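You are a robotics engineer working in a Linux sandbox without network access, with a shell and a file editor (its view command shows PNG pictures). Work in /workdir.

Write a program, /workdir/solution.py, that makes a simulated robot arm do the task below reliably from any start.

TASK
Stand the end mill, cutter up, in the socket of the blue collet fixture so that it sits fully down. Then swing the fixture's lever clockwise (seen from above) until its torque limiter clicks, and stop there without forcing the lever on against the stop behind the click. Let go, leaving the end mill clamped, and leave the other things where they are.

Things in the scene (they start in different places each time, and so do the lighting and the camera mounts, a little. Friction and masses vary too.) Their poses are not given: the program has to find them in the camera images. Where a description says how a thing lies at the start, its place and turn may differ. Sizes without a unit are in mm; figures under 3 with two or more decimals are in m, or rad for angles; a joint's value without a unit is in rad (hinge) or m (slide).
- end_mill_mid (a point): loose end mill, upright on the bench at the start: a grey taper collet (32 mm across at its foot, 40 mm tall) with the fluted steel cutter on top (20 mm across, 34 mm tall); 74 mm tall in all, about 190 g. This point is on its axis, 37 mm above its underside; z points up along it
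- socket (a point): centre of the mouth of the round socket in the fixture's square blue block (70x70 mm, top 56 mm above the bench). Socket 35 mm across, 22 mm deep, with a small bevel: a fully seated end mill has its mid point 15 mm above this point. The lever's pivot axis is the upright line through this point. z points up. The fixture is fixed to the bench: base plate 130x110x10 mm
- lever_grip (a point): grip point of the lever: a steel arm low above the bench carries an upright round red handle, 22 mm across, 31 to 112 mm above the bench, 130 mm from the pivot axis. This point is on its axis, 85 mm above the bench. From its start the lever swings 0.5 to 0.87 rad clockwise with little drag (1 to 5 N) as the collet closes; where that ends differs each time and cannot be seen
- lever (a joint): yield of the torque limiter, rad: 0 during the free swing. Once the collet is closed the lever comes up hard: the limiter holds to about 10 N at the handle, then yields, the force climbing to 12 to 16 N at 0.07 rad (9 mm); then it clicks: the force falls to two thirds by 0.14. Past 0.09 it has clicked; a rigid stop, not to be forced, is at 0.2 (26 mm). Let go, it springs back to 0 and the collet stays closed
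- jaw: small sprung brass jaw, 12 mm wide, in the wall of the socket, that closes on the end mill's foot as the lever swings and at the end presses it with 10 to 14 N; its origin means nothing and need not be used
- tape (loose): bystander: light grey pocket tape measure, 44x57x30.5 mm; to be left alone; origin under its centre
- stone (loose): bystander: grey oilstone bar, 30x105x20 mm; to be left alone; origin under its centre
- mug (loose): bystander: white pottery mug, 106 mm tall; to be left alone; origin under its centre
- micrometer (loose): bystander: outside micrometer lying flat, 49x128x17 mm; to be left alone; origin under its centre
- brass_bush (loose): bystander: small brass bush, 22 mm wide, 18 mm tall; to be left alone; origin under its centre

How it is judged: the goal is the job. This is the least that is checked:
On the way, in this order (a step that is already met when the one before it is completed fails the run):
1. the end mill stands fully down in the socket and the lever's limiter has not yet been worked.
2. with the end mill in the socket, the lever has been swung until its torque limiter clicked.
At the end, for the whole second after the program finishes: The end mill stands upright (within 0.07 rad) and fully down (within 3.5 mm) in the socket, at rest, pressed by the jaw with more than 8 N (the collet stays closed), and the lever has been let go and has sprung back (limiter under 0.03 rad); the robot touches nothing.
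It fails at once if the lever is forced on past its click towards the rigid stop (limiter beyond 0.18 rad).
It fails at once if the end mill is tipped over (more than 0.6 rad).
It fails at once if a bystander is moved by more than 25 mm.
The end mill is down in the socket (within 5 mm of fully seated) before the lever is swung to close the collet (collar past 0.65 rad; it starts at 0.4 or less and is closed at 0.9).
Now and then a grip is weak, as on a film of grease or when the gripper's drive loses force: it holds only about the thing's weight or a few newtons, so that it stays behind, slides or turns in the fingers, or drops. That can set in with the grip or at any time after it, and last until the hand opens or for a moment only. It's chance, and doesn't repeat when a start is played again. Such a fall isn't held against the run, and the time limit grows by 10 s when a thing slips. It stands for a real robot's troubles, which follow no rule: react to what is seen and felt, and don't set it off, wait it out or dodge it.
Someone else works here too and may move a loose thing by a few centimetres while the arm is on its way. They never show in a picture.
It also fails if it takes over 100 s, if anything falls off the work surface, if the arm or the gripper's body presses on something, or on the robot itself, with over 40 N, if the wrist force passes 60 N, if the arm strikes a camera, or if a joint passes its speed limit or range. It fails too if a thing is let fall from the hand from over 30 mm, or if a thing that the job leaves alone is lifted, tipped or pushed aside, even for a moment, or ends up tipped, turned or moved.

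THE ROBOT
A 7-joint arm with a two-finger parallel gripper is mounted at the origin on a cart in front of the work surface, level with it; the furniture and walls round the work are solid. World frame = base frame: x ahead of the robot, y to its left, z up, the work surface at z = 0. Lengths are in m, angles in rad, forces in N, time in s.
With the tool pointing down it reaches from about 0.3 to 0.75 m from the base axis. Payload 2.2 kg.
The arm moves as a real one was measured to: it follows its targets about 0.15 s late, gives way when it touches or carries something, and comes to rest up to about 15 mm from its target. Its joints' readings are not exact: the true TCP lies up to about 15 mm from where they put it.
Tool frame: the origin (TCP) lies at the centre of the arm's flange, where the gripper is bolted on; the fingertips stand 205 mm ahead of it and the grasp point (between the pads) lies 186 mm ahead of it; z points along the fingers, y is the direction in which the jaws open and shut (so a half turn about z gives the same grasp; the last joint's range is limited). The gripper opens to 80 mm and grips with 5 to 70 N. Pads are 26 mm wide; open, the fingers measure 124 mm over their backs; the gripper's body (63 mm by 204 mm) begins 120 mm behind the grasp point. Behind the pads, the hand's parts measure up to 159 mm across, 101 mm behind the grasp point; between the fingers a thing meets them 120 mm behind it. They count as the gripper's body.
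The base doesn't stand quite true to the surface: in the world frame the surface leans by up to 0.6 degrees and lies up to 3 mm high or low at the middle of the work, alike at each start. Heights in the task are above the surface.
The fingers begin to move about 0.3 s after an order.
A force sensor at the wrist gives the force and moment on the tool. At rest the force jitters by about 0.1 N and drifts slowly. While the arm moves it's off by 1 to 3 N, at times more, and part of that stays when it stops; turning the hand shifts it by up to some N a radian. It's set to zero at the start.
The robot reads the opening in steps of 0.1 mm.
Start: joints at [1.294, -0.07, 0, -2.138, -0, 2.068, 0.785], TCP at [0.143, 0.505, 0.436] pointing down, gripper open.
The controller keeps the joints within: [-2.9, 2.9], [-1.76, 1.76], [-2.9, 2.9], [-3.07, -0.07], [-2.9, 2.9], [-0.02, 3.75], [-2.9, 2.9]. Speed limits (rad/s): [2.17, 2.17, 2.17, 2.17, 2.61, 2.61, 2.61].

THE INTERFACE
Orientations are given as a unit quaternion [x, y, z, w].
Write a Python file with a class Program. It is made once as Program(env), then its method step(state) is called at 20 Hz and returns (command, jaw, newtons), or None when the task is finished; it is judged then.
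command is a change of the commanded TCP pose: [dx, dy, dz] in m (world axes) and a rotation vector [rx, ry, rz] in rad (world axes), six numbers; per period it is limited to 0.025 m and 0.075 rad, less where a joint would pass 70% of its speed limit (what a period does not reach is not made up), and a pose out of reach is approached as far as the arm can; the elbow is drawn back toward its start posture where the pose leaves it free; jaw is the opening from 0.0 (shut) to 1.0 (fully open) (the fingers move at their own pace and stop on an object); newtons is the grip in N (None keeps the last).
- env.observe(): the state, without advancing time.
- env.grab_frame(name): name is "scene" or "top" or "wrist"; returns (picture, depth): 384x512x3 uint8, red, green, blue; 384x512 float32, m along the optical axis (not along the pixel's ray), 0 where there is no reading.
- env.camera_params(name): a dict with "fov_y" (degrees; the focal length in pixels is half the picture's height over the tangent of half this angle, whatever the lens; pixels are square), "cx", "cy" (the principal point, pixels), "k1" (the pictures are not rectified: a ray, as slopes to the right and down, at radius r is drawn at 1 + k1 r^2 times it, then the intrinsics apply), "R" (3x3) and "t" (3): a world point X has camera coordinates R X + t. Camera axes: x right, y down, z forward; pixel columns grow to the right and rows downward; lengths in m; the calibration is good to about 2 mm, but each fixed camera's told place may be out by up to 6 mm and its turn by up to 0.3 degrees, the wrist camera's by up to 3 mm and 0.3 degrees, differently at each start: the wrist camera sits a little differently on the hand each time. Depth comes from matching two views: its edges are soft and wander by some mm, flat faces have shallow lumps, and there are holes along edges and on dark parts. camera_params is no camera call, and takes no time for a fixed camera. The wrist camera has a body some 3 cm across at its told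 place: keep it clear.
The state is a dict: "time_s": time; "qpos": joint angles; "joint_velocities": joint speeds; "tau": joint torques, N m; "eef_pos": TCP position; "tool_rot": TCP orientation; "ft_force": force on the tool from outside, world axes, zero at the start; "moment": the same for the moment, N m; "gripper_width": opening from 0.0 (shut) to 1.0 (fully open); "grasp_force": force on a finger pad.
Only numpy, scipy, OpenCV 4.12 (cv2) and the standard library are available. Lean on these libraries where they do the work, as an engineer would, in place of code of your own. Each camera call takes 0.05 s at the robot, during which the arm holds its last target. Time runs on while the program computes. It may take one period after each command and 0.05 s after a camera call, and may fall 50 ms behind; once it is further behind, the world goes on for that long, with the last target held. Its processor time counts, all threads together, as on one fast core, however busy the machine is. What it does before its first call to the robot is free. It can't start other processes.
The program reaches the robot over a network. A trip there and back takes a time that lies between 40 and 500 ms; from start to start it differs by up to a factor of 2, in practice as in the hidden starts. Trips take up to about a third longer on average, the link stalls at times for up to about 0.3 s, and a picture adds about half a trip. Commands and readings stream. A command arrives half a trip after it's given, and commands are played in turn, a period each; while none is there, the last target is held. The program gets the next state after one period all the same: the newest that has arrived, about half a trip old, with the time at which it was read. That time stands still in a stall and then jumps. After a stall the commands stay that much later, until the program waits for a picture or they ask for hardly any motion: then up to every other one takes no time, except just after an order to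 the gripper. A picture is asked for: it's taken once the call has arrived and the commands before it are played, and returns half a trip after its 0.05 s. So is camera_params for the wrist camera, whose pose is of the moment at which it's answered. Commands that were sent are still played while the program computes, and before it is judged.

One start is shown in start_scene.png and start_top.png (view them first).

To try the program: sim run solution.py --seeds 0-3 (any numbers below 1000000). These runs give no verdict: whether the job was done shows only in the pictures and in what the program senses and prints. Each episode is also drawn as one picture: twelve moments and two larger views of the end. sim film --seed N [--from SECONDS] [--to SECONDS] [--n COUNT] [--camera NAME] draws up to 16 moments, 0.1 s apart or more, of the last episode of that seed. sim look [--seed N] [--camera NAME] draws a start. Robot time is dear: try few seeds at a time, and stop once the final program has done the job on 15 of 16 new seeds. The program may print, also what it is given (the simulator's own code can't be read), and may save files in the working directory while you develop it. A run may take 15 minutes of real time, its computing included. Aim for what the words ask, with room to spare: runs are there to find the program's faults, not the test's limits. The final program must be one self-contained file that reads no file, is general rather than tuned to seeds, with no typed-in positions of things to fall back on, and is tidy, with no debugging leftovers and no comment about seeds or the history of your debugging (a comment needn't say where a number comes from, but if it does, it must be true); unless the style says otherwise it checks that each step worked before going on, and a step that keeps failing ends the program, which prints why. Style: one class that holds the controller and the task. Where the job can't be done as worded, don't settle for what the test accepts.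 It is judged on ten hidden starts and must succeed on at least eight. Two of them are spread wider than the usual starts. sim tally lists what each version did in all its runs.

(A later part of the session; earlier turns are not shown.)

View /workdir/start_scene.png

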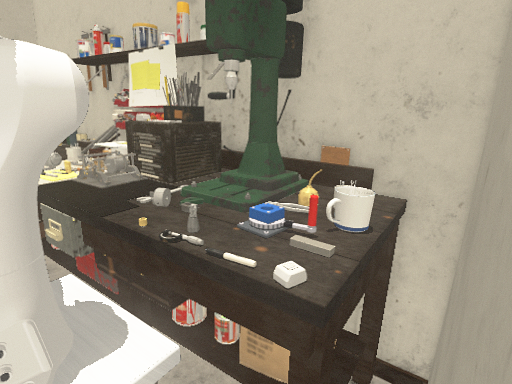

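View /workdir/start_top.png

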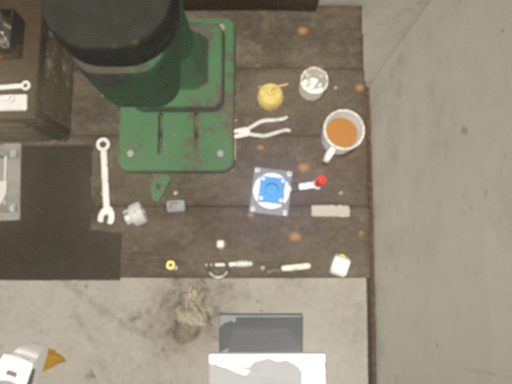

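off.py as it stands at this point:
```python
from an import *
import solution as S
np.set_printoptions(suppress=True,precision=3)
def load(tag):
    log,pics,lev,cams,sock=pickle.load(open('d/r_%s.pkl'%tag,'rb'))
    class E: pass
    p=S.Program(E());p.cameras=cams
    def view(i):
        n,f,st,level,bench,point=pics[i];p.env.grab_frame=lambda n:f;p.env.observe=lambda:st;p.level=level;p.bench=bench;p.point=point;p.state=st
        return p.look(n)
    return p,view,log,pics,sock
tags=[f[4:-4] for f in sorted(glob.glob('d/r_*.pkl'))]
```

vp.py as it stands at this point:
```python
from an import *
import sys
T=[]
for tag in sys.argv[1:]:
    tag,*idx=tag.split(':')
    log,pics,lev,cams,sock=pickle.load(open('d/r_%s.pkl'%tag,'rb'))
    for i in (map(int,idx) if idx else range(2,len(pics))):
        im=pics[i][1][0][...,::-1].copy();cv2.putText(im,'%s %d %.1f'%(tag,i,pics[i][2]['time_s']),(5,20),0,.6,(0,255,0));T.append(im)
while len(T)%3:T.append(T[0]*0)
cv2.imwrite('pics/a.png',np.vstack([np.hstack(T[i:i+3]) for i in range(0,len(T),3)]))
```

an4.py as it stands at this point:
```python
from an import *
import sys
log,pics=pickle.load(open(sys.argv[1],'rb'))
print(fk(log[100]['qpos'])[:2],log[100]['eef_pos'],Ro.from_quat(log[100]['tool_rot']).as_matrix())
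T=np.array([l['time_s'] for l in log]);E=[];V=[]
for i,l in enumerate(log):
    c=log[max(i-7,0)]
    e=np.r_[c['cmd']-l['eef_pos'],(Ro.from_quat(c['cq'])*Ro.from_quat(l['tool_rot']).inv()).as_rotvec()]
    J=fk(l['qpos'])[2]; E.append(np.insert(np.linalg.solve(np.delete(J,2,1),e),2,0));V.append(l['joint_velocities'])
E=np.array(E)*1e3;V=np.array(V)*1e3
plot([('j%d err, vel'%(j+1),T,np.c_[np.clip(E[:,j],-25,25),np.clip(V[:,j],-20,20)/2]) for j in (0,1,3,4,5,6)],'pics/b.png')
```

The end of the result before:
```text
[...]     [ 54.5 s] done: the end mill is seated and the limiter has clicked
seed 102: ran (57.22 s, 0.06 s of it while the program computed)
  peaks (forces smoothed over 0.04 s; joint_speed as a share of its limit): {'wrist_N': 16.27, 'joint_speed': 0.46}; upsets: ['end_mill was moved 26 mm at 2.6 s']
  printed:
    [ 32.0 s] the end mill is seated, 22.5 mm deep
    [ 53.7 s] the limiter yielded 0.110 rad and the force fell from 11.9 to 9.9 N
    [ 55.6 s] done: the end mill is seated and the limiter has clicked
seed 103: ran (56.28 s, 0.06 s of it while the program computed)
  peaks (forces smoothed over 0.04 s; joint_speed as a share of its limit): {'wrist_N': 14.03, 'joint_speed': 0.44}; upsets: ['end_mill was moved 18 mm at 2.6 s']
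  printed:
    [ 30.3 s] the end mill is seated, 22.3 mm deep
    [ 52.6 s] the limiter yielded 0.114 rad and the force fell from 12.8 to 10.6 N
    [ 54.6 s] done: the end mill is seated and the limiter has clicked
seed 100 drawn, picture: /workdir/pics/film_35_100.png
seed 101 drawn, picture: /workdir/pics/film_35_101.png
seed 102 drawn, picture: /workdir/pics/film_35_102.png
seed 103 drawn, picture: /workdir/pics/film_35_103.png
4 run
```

```bash
cd /workdir; sim run solution.py --seeds 104-109 | grep -v drawn; sim run solution.py --seeds 110-115 | grep -v drawn; ls pics | grep -E "_1[01][0-9].png"
```

```text
seed 104: ran (52.91 s, 0.05 s of it while the program computed)
  peaks (forces smoothed over 0.04 s; joint_speed as a share of its limit): {'wrist_N': 15.12, 'joint_speed': 0.47}
  printed:
    [ 30.6 s] the end mill is seated, 22.6 mm deep
    [ 49.5 s] the limiter yielded 0.109 rad and the force fell from 11.7 to 9.6 N
    [ 51.4 s] done: the end mill is seated and the limiter has clicked
seed 105: ran (58.61 s, 0.1 s of it while the program computed)
  peaks (forces smoothed over 0.04 s; joint_speed as a share of its limit): {'wrist_N': 15.38, 'joint_speed': 0.43}; upsets: ['end_mill was moved 29 mm at 3.1 s']
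  printed:
    [ 32.5 s] the end mill is seated, 22.6 mm deep
    [ 55.0 s] the limiter yielded 0.113 rad and the force fell from 12.2 to 9.6 N
    [ 57.0 s] done: the end mill is seated and the limiter has clicked
seed 106: ran (55.0 s, 0.05 s of it while the program computed)
  peaks (forces smoothed over 0.04 s; joint_speed as a share of its limit): {'wrist_N': 14.79, 'joint_speed': 0.43}
  printed:
    [ 27.5 s] the end mill is seated, 22.7 mm deep
    [ 51.3 s] the limiter yielded 0.112 rad and the force fell from 12.4 to 10.6 N
    [ 53.4 s] done: the end mill is seated and the limiter has clicked
seed 107: ran (55.52 s, 0.1 s of it while the program computed)
  peaks (forces smoothed over 0.04 s; joint_speed as a share of its limit): {'wrist_N': 13.91, 'joint_speed': 0.43}
  printed:
    [ 30.8 s] the end mill is seated, 23.4 mm deep
    [ 51.7 s] the limiter yielded 0.112 rad and the force fell from 12.3 to 10.5 N
    [ 53.8 s] done: the end mill is seated and the limiter has clicked
seed 108: ran (53.28 s, 0.05 s of it while the program computed)
  peaks (forces smoothed over 0.04 s; joint_speed as a share of its limit): {'wrist_N': 15.29, 'joint_speed': 0.45}; upsets: ['end_mill was moved 27 mm at 2.7 s']
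  printed:
    [ 29.3 s] the end mill is seated, 22.6 mm deep
    [ 49.6 s] the limiter yielded 0.111 rad and the force fell from 12.6 to 11.1 N
    [ 51.6 s] done: the end mill is seated and the limiter has clicked
seed 109: ran (55.6 s)
  peaks (forces smoothed over 0.04 s; joint_speed as a share of its limit): {'wrist_N': 13.96, 'joint_speed': 0.47}
  printed:
    [ 32.9 s] the end mill is seated, 23.0 mm deep
    [ 51.8 s] the limiter yielded 0.118 rad and the force fell from 12.2 to 8.6 N
    [ 53.9 s] done: the end mill is seated and the limiter has clicked
6 run
seed 110: ran (53.23 s, 0.06 s of it while the program computed)
  peaks (forces smoothed over 0.04 s; joint_speed as a share of its limit): {'wrist_N': 13.8, 'joint_speed': 0.44}
  printed:
    [ 27.5 s] the end mill is seated, 23.2 mm deep
    [ 49.7 s] the limiter yielded 0.110 rad and the force fell from 12.4 to 10.4 N
    [ 51.6 s] done: the end mill is seated and the limiter has clicked
seed 111: ran (55.54 s, 0.1 s of it while the program computed)
  peaks (forces smoothed over 0.04 s; joint_speed as a share of its limit): {'wrist_N': 14.12, 'joint_speed': 0.43}
  printed:
    [ 29.0 s] the end mill is seated, 22.7 mm deep
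    [ 51.9 s] the limiter yielded 0.113 rad and the force fell from 11.7 to 9.2 N
    [ 53.8 s] done: the end mill is seated and the limiter has clicked
seed 112: ran (52.0 s)
  peaks (forces smoothed over 0.04 s; joint_speed as a share of its limit): {'wrist_N': 14.86, 'joint_speed': 0.46}
  printed:
    [ 28.0 s] the end mill is seated, 22.9 mm deep
    [ 48.5 s] the limiter yielded 0.114 rad and the force fell from 12.9 to 9.9 N
    [ 50.4 s] done: the end mill is seated and the limiter has clicked
seed 113: ran (50.08 s, 0.1 s of it while the program computed)
  peaks (forces smoothed over 0.04 s; joint_speed as a share of its limit): {'wrist_N': 15.36, 'joint_speed': 0.44}
  printed:
    [ 26.2 s] the end mill is seated, 23.0 mm deep
    [ 46.7 s] the limiter yielded 0.107 rad and the force fell from 11.9 to 10.0 N
    [ 48.6 s] done: the end mill is seated and the limiter has clicked
seed 114: ran (54.09 s)
  peaks (forces smoothed over 0.04 s; joint_speed as a share of its limit): {'wrist_N': 13.77, 'joint_speed': 0.46}
  printed:
    [ 28.2 s] the end mill is seated, 22.8 mm deep
    [ 50.6 s] the limiter yielded 0.108 rad and the force fell from 11.8 to 9.8 N
    [ 52.6 s] done: the end mill is seated and the limiter has clicked
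seed 115: ran (60.51 s, 0.06 s of it while the program computed)
  peaks (forces smoothed over 0.04 s; joint_speed as a share of its limit): {'wrist_N': 15.21, 'joint_speed': 0.43}
  printed:
    [ 34.5 s] the end mill is seated, 22.3 mm deep
    [ 57.0 s] the limiter yielded 0.110 rad and the force fell from 12.5 to 10.1 N
    [ 58.9 s] done: the end mill is seated and the limiter has clicked
6 run
film_35_100.png
film_35_101.png
film_35_102.png
film_35_103.png
film_41_104.png
film_41_105.png
film_41_106.png
film_41_107.png
film_41_108.png
film_41_109.png
film_47_110.png
film_47_111.png
film_47_112.png
film_47_113.png
film_47_114.png
film_47_115.png
```

```bash
cd /workdir; python3 - <<'E'
import cv2,glob,numpy as np
fs=sorted(glob.glob('pics/film_*_1[01][0-9].png'),key=lambda f:f[-7:])
W=[];T=[]
for f in fs:
    im=cv2.imread(f);a=cv2.resize(im[675:1050,50:550],(440,330));cv2.putText(a,f[-7:-4],(5,20),0,.7,(0,255,0),2);W.append(a)
    T.append(np.vstack([cv2.resize(im[90:170,x+110+0:x+240],(390,240)) if k==0 else cv2.resize(im[450+90:450+170,900+110:900+240],(390,240)) for k,x in enumerate((0,0))]))
cv2.imwrite('pics/a.png',np.vstack([np.hstack(W[i:i+4]) for i in range(0,16,4)]))
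cv2.imwrite('pics/b.png',np.vstack([np.hstack(T[i:i+4]) for i in range(0,16,4)]))
E
sim tally | tail -30; grep -nE "seed|open\(|pickle|debug" solution.py; wc -l solution.py
```

View /workdir/pics/a.png

View /workdir/pics/b.png

```text
version 1, probe.py: 6 runs, on seeds 0-5; peak wrist force 0 N, highest fall 0 mm, largest shift of a thing to be left alone 0 mm
version 2, probe2.py: 2 runs, on seeds 0-1; peak wrist force 3 N, highest fall 0 mm, largest shift of a thing to be left alone 0 mm
version 3, dev.py: 2 runs, on seeds 0-1; peak wrist force 15 N, highest fall 0 mm, largest shift of a thing to be left alone 10 mm
version 4, dev.py: 6 runs, on seeds 2-7; peak wrist force 15 N, highest fall 0 mm, largest shift of a thing to be left alone 13 mm
version 5, dev.py: 2 runs, on seeds 8-9; peak wrist force 4 N, highest fall 34 mm, largest shift of a thing to be left alone 0 mm
version 6, dev.py: 2 runs, on seeds 8-9; peak wrist force 22 N, highest fall 20 mm, largest shift of a thing to be left alone 66 mm
version 7, dev.py: 6 runs, on seeds 10-15; peak wrist force 16 N, highest fall 21 mm, largest shift of a thing to be left alone 47 mm
version 8, devA.py: 1 runs, on seeds 20; peak wrist force 16 N, highest fall 1 mm, largest shift of a thing to be left alone 47 mm
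version 9, devB.py: 2 runs, on seeds 21-22; peak wrist force 14 N, highest fall 7 mm, largest shift of a thing to be left alone 0 mm
version 10, devA.py: 1 runs, on seeds 8; peak wrist force 14 N, highest fall 30 mm, largest shift of a thing to be left alone 0 mm
version 11, devB.py: 1 runs, on seeds 21; peak wrist force 15 N, highest fall 2 mm, largest shift of a thing to be left alone 0 mm
version 12, solution.py as it stands: 16 runs, on seeds 100-115; peak wrist force 16 N, highest fall 0 mm, largest shift of a thing to be left alone 57 mm
820 solution.py
```

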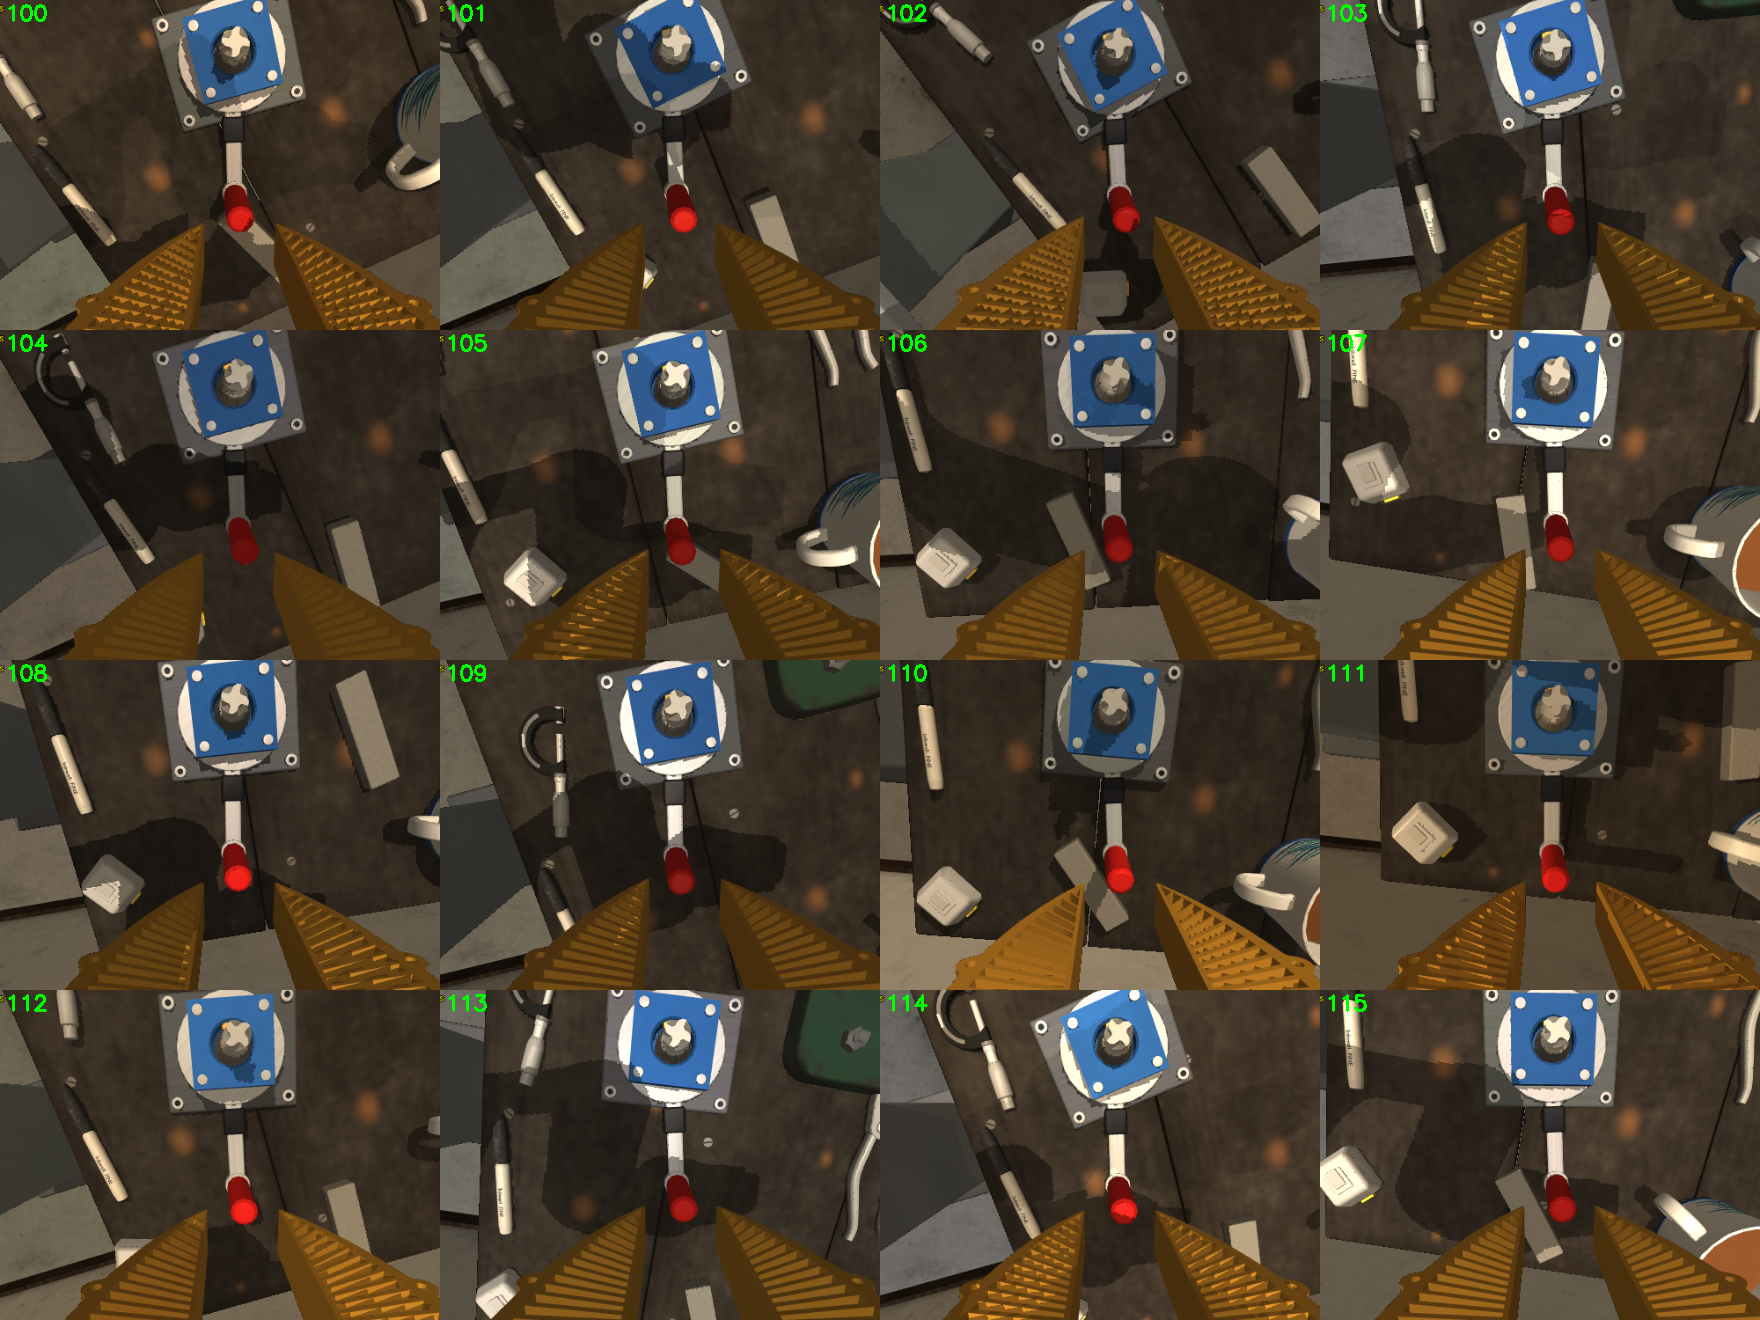

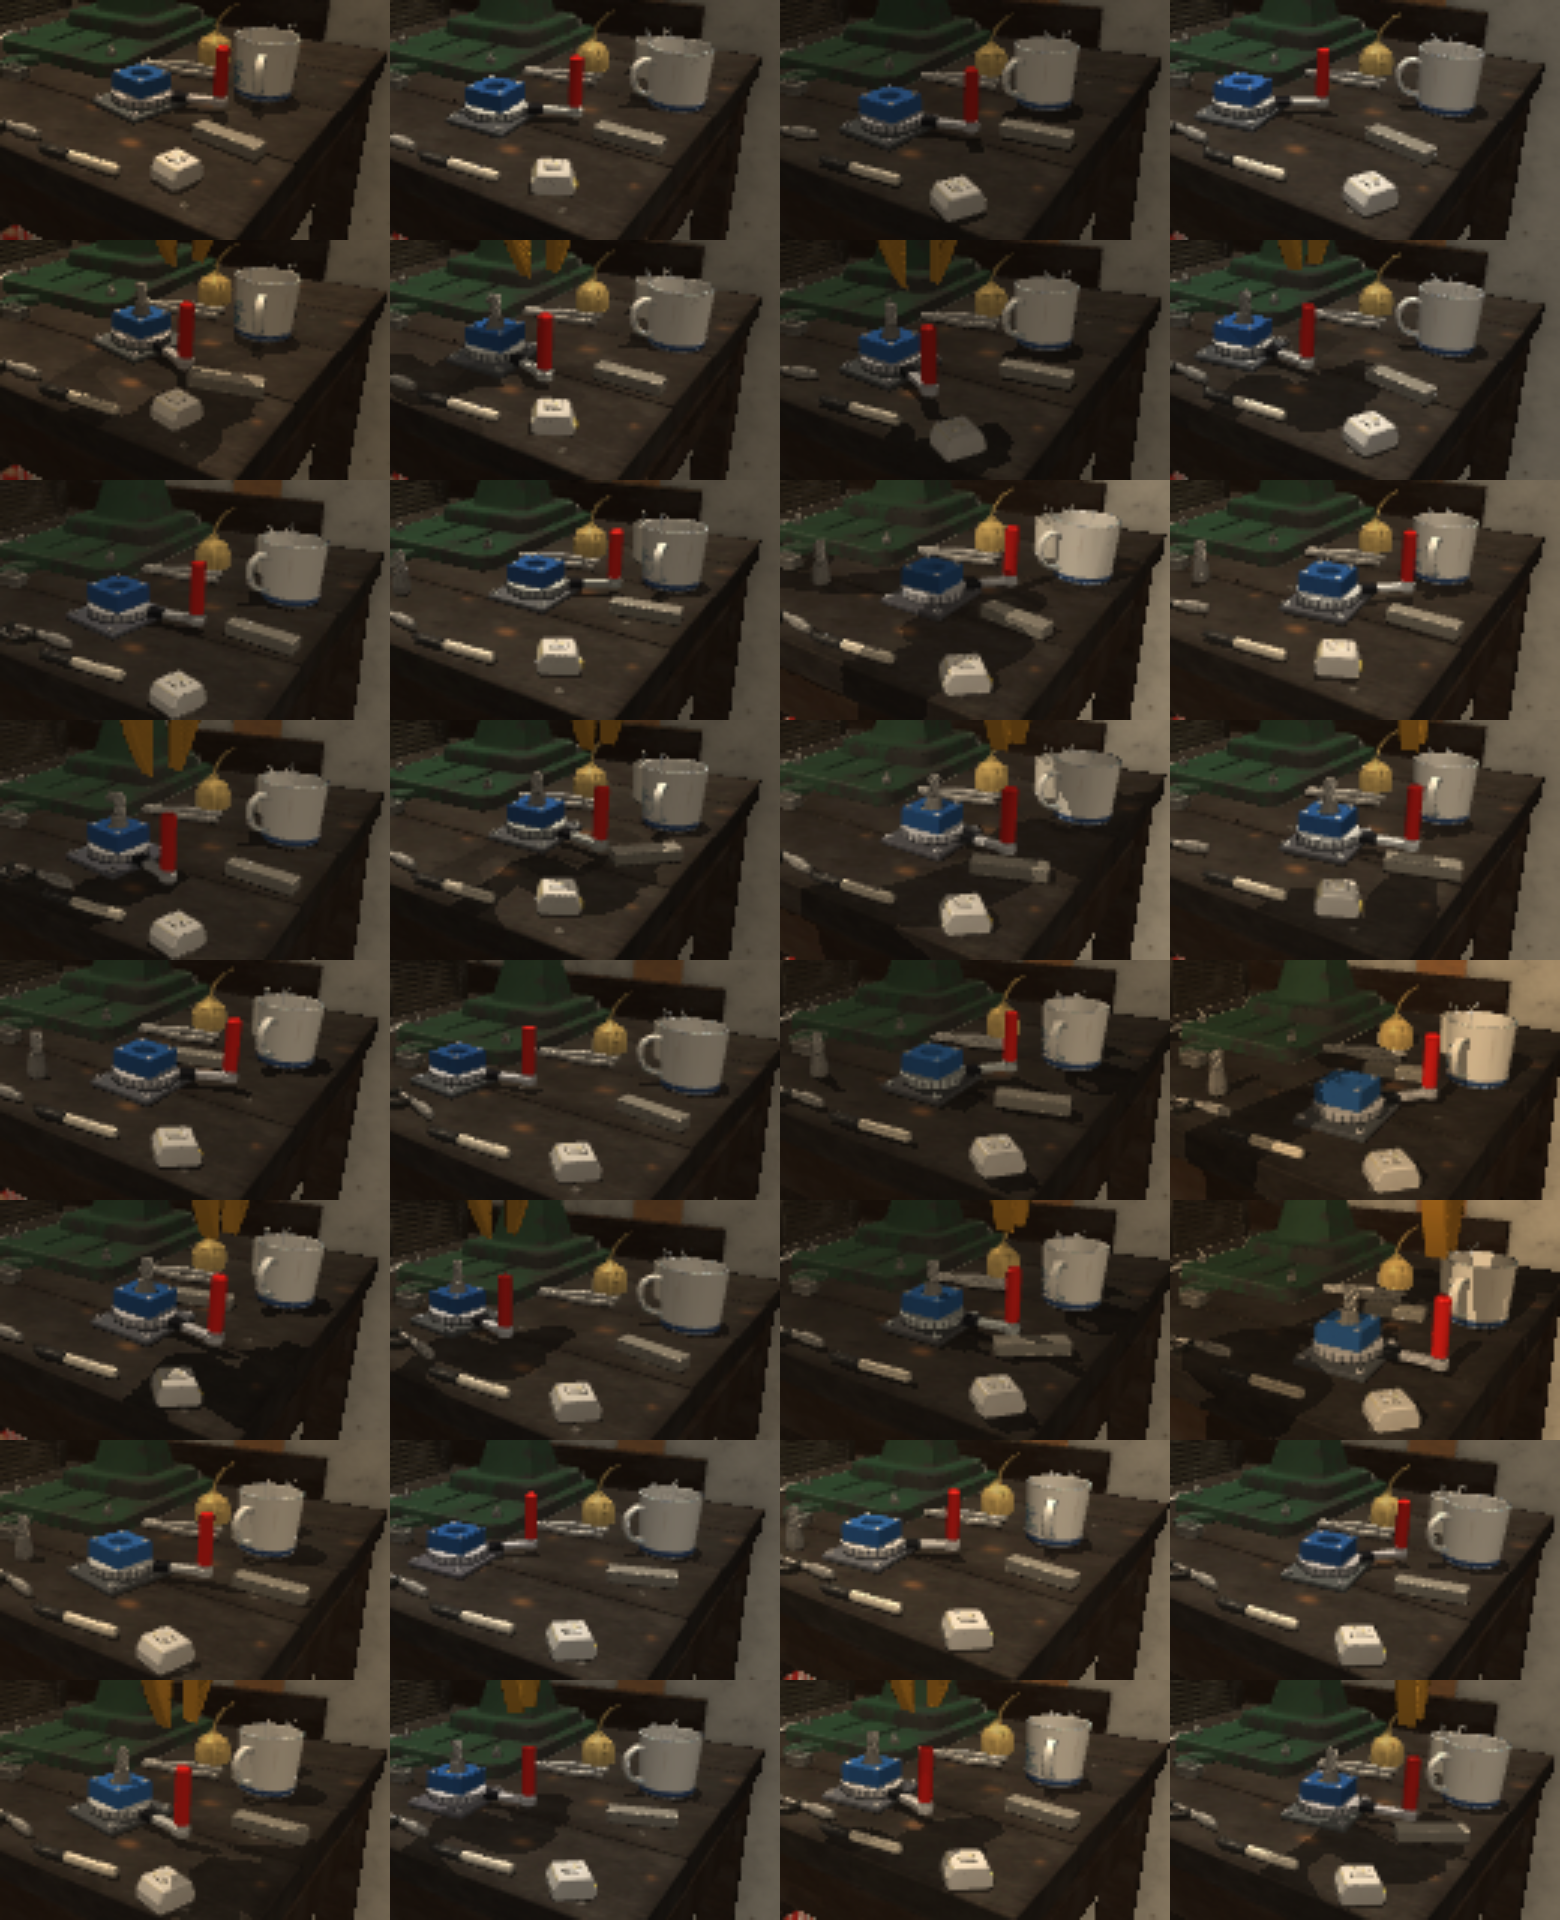

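```bash
cd /workdir; sim film --seed 110 --from 35 --to 50 --n 8 --camera scene; sim film --seed 110 --from 35 --to 50 --n 8 --camera wrist; python3 vp.py 1726:-1 1846:-1 1848:-1 1891:-1 2050:-1 1244:-1
```

View /workdir/pics/a.png

```text
picture: /workdir/pics/part_1_110.png
picture: /workdir/pics/part_2_110.png
```

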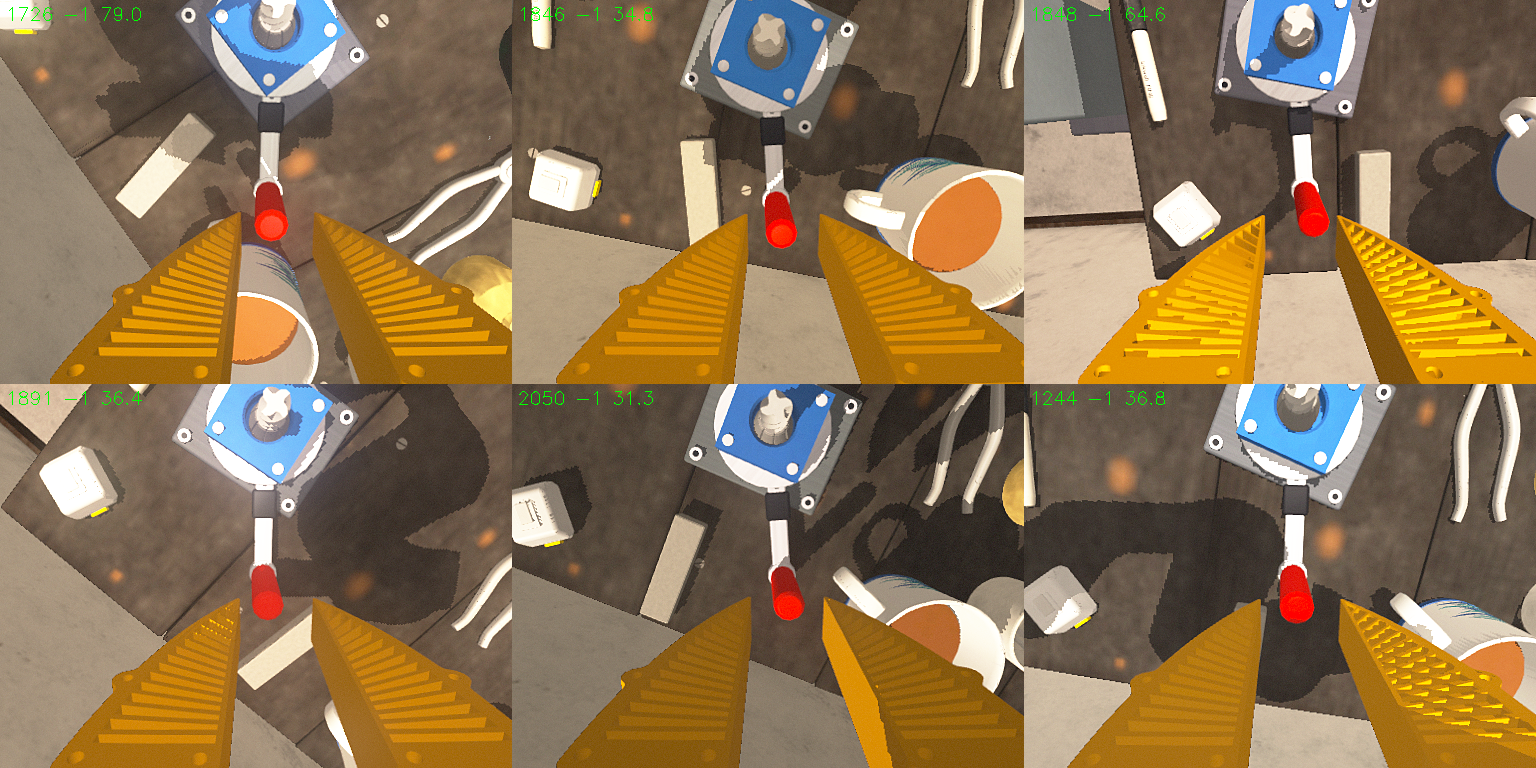

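View /workdir/pics/part_1_110.png

View /workdir/pics/part_2_110.png

```bash
cd /workdir; python3 - <<'E'
from off import *
import glob
for t in ('1846','2050','1726'):
    p,view,log,pics,sock=load(t);p.socket=sock
    v=view(-1);h=p.find_handle(v,fine=True);u=(h-sock)[:2];u/=np.linalg.norm(u);D=v.points[v.valid]-sock*[1,1,0];r=D[:,:2]@u;s=D[:,:2]@[u[1],-u[0]]
    print(t,[(int(x*1e3),round(float(np.percentile(D[(abs(r-x)<.003)&(abs(s)<.004),2],80))*1e3,1)) for x in np.arange(.05,.125,.01)])
    for x in (.065,.1):
      k=(abs(r-x)<.006)&(D[:,2]>.016)&(abs(s)<.03);print('  width',x,np.percentile(s[k],[1,99]))
    for b in p.blobs(v,v.grey&(abs(v.height-.02)<.002),400):
        d=b-sock*[1,1,0];R=np.hypot(d[:,0],d[:,1]);A=np.arctan2(d[:,:2]@[u[1],-u[0]],d[:,:2]@u);k=R<.143
        print('  blob',len(b),np.median(b[:,2]).round(4),'rmin',R.min().round(3),'cw angle',A[k].min().round(2) if k.any() else None)
    v=view(1);D=v.points[v.valid]
    im=pics[1][1][0];cam=p.cameras['scene'];k=v.red&(v.height>.02)&(v.height<.12)&(np.linalg.norm(v.points[...,:2]-h[:2],axis=2)<.03);ys,xs=np.nonzero(k);y,x=ys.max(),int(xs.mean())
    cv2.imwrite('pics/z%s.png'%t,cv2.resize(im[y-25:y+35,x-70:x+40,::-1],None,fx=6,fy=6,interpolation=cv2.INTER_CUBIC))
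cv2.imwrite('pics/b.png',np.hstack([cv2.imread('pics/z%s.png'%t) for t in ('1846','2050','1726')]))
E
```

View /workdir/pics/b.png

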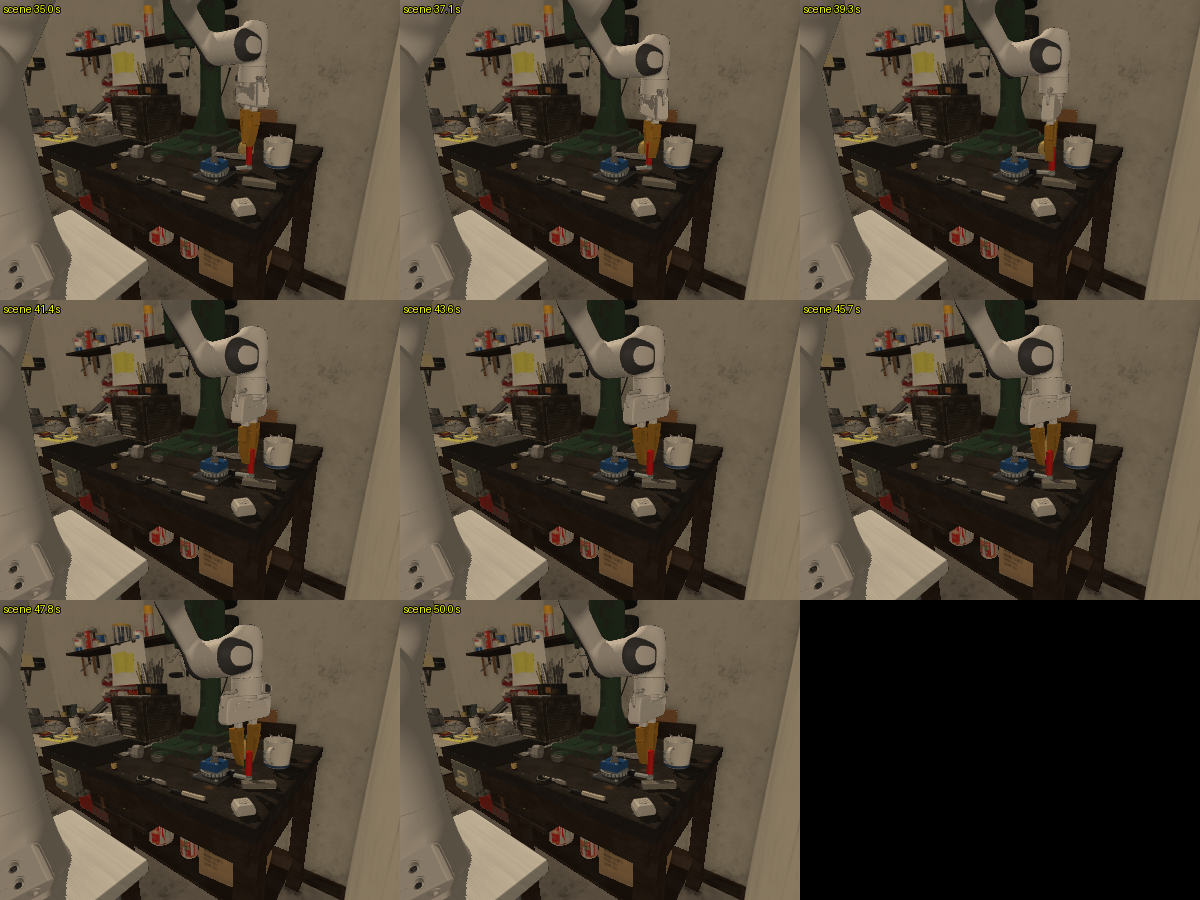

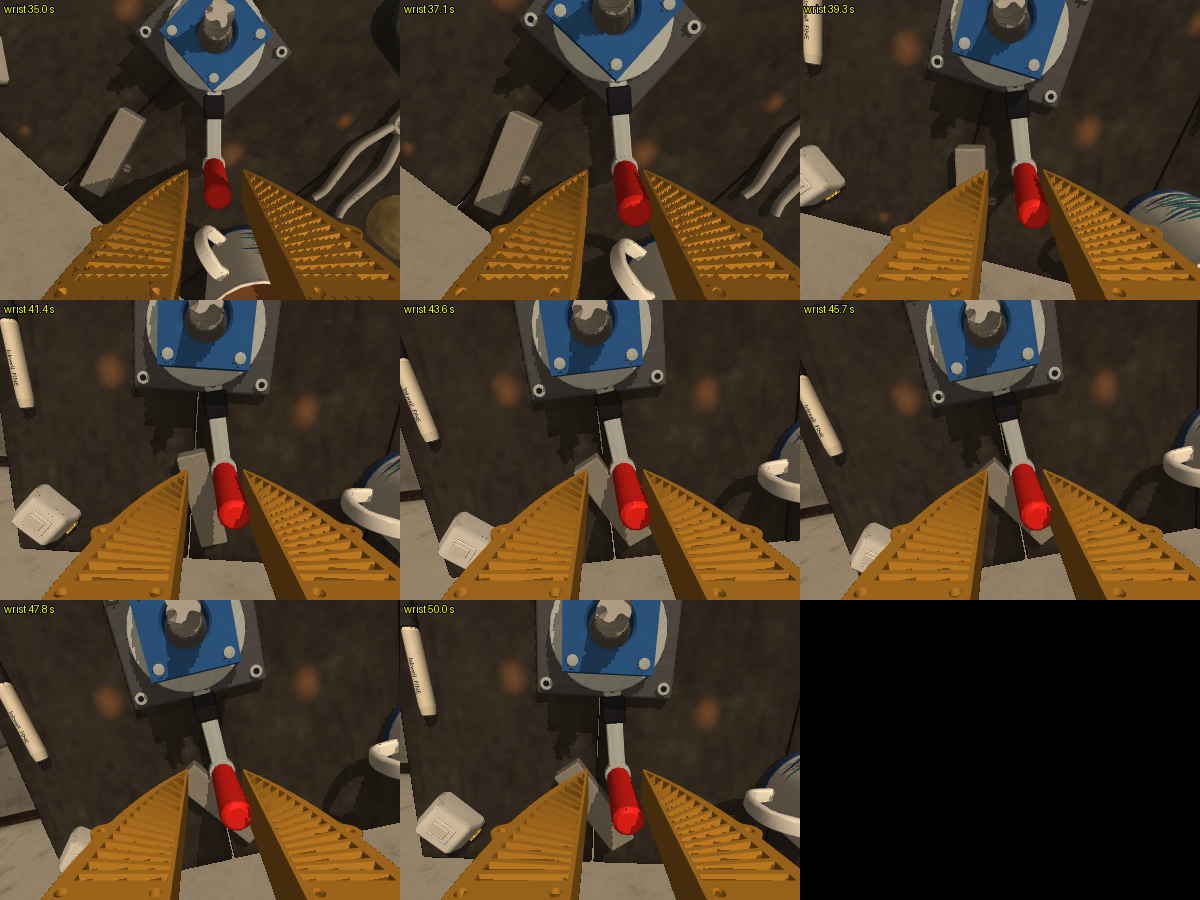

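```text
1846 [(50, 26.9), (60, 27.1), (70, 27.2), (80, 26.4), (90, 25.6), (100, 25.6), (110, 25.7), (120, 100.9)]
  width 0.065 [-0.013  0.009]
  width 0.1 [-0.008  0.006]
  blob 2681 0.0202 rmin 0.092 cw angle 0.41
2050 [(50, 27.1), (60, 27.3), (70, 26.9), (80, 26.3), (90, 25.5), (100, 25.5), (110, 25.7), (120, 100.2)]
  width 0.065 [-0.012  0.01 ]
  width 0.1 [-0.008  0.007]
  blob 3041 0.0201 rmin 0.107 cw angle 0.63
1726 [(50, 51.1), (60, 27.1), (70, 27.0), (80, 26.7), (90, 25.4), (100, 26.0), (110, 25.5), (120, 101.0)]
  width 0.065 [-0.013  0.009]
  width 0.1 [-0.01   0.007]
  blob 3481 0.0201 rmin 0.094 cw angle 0.53
```

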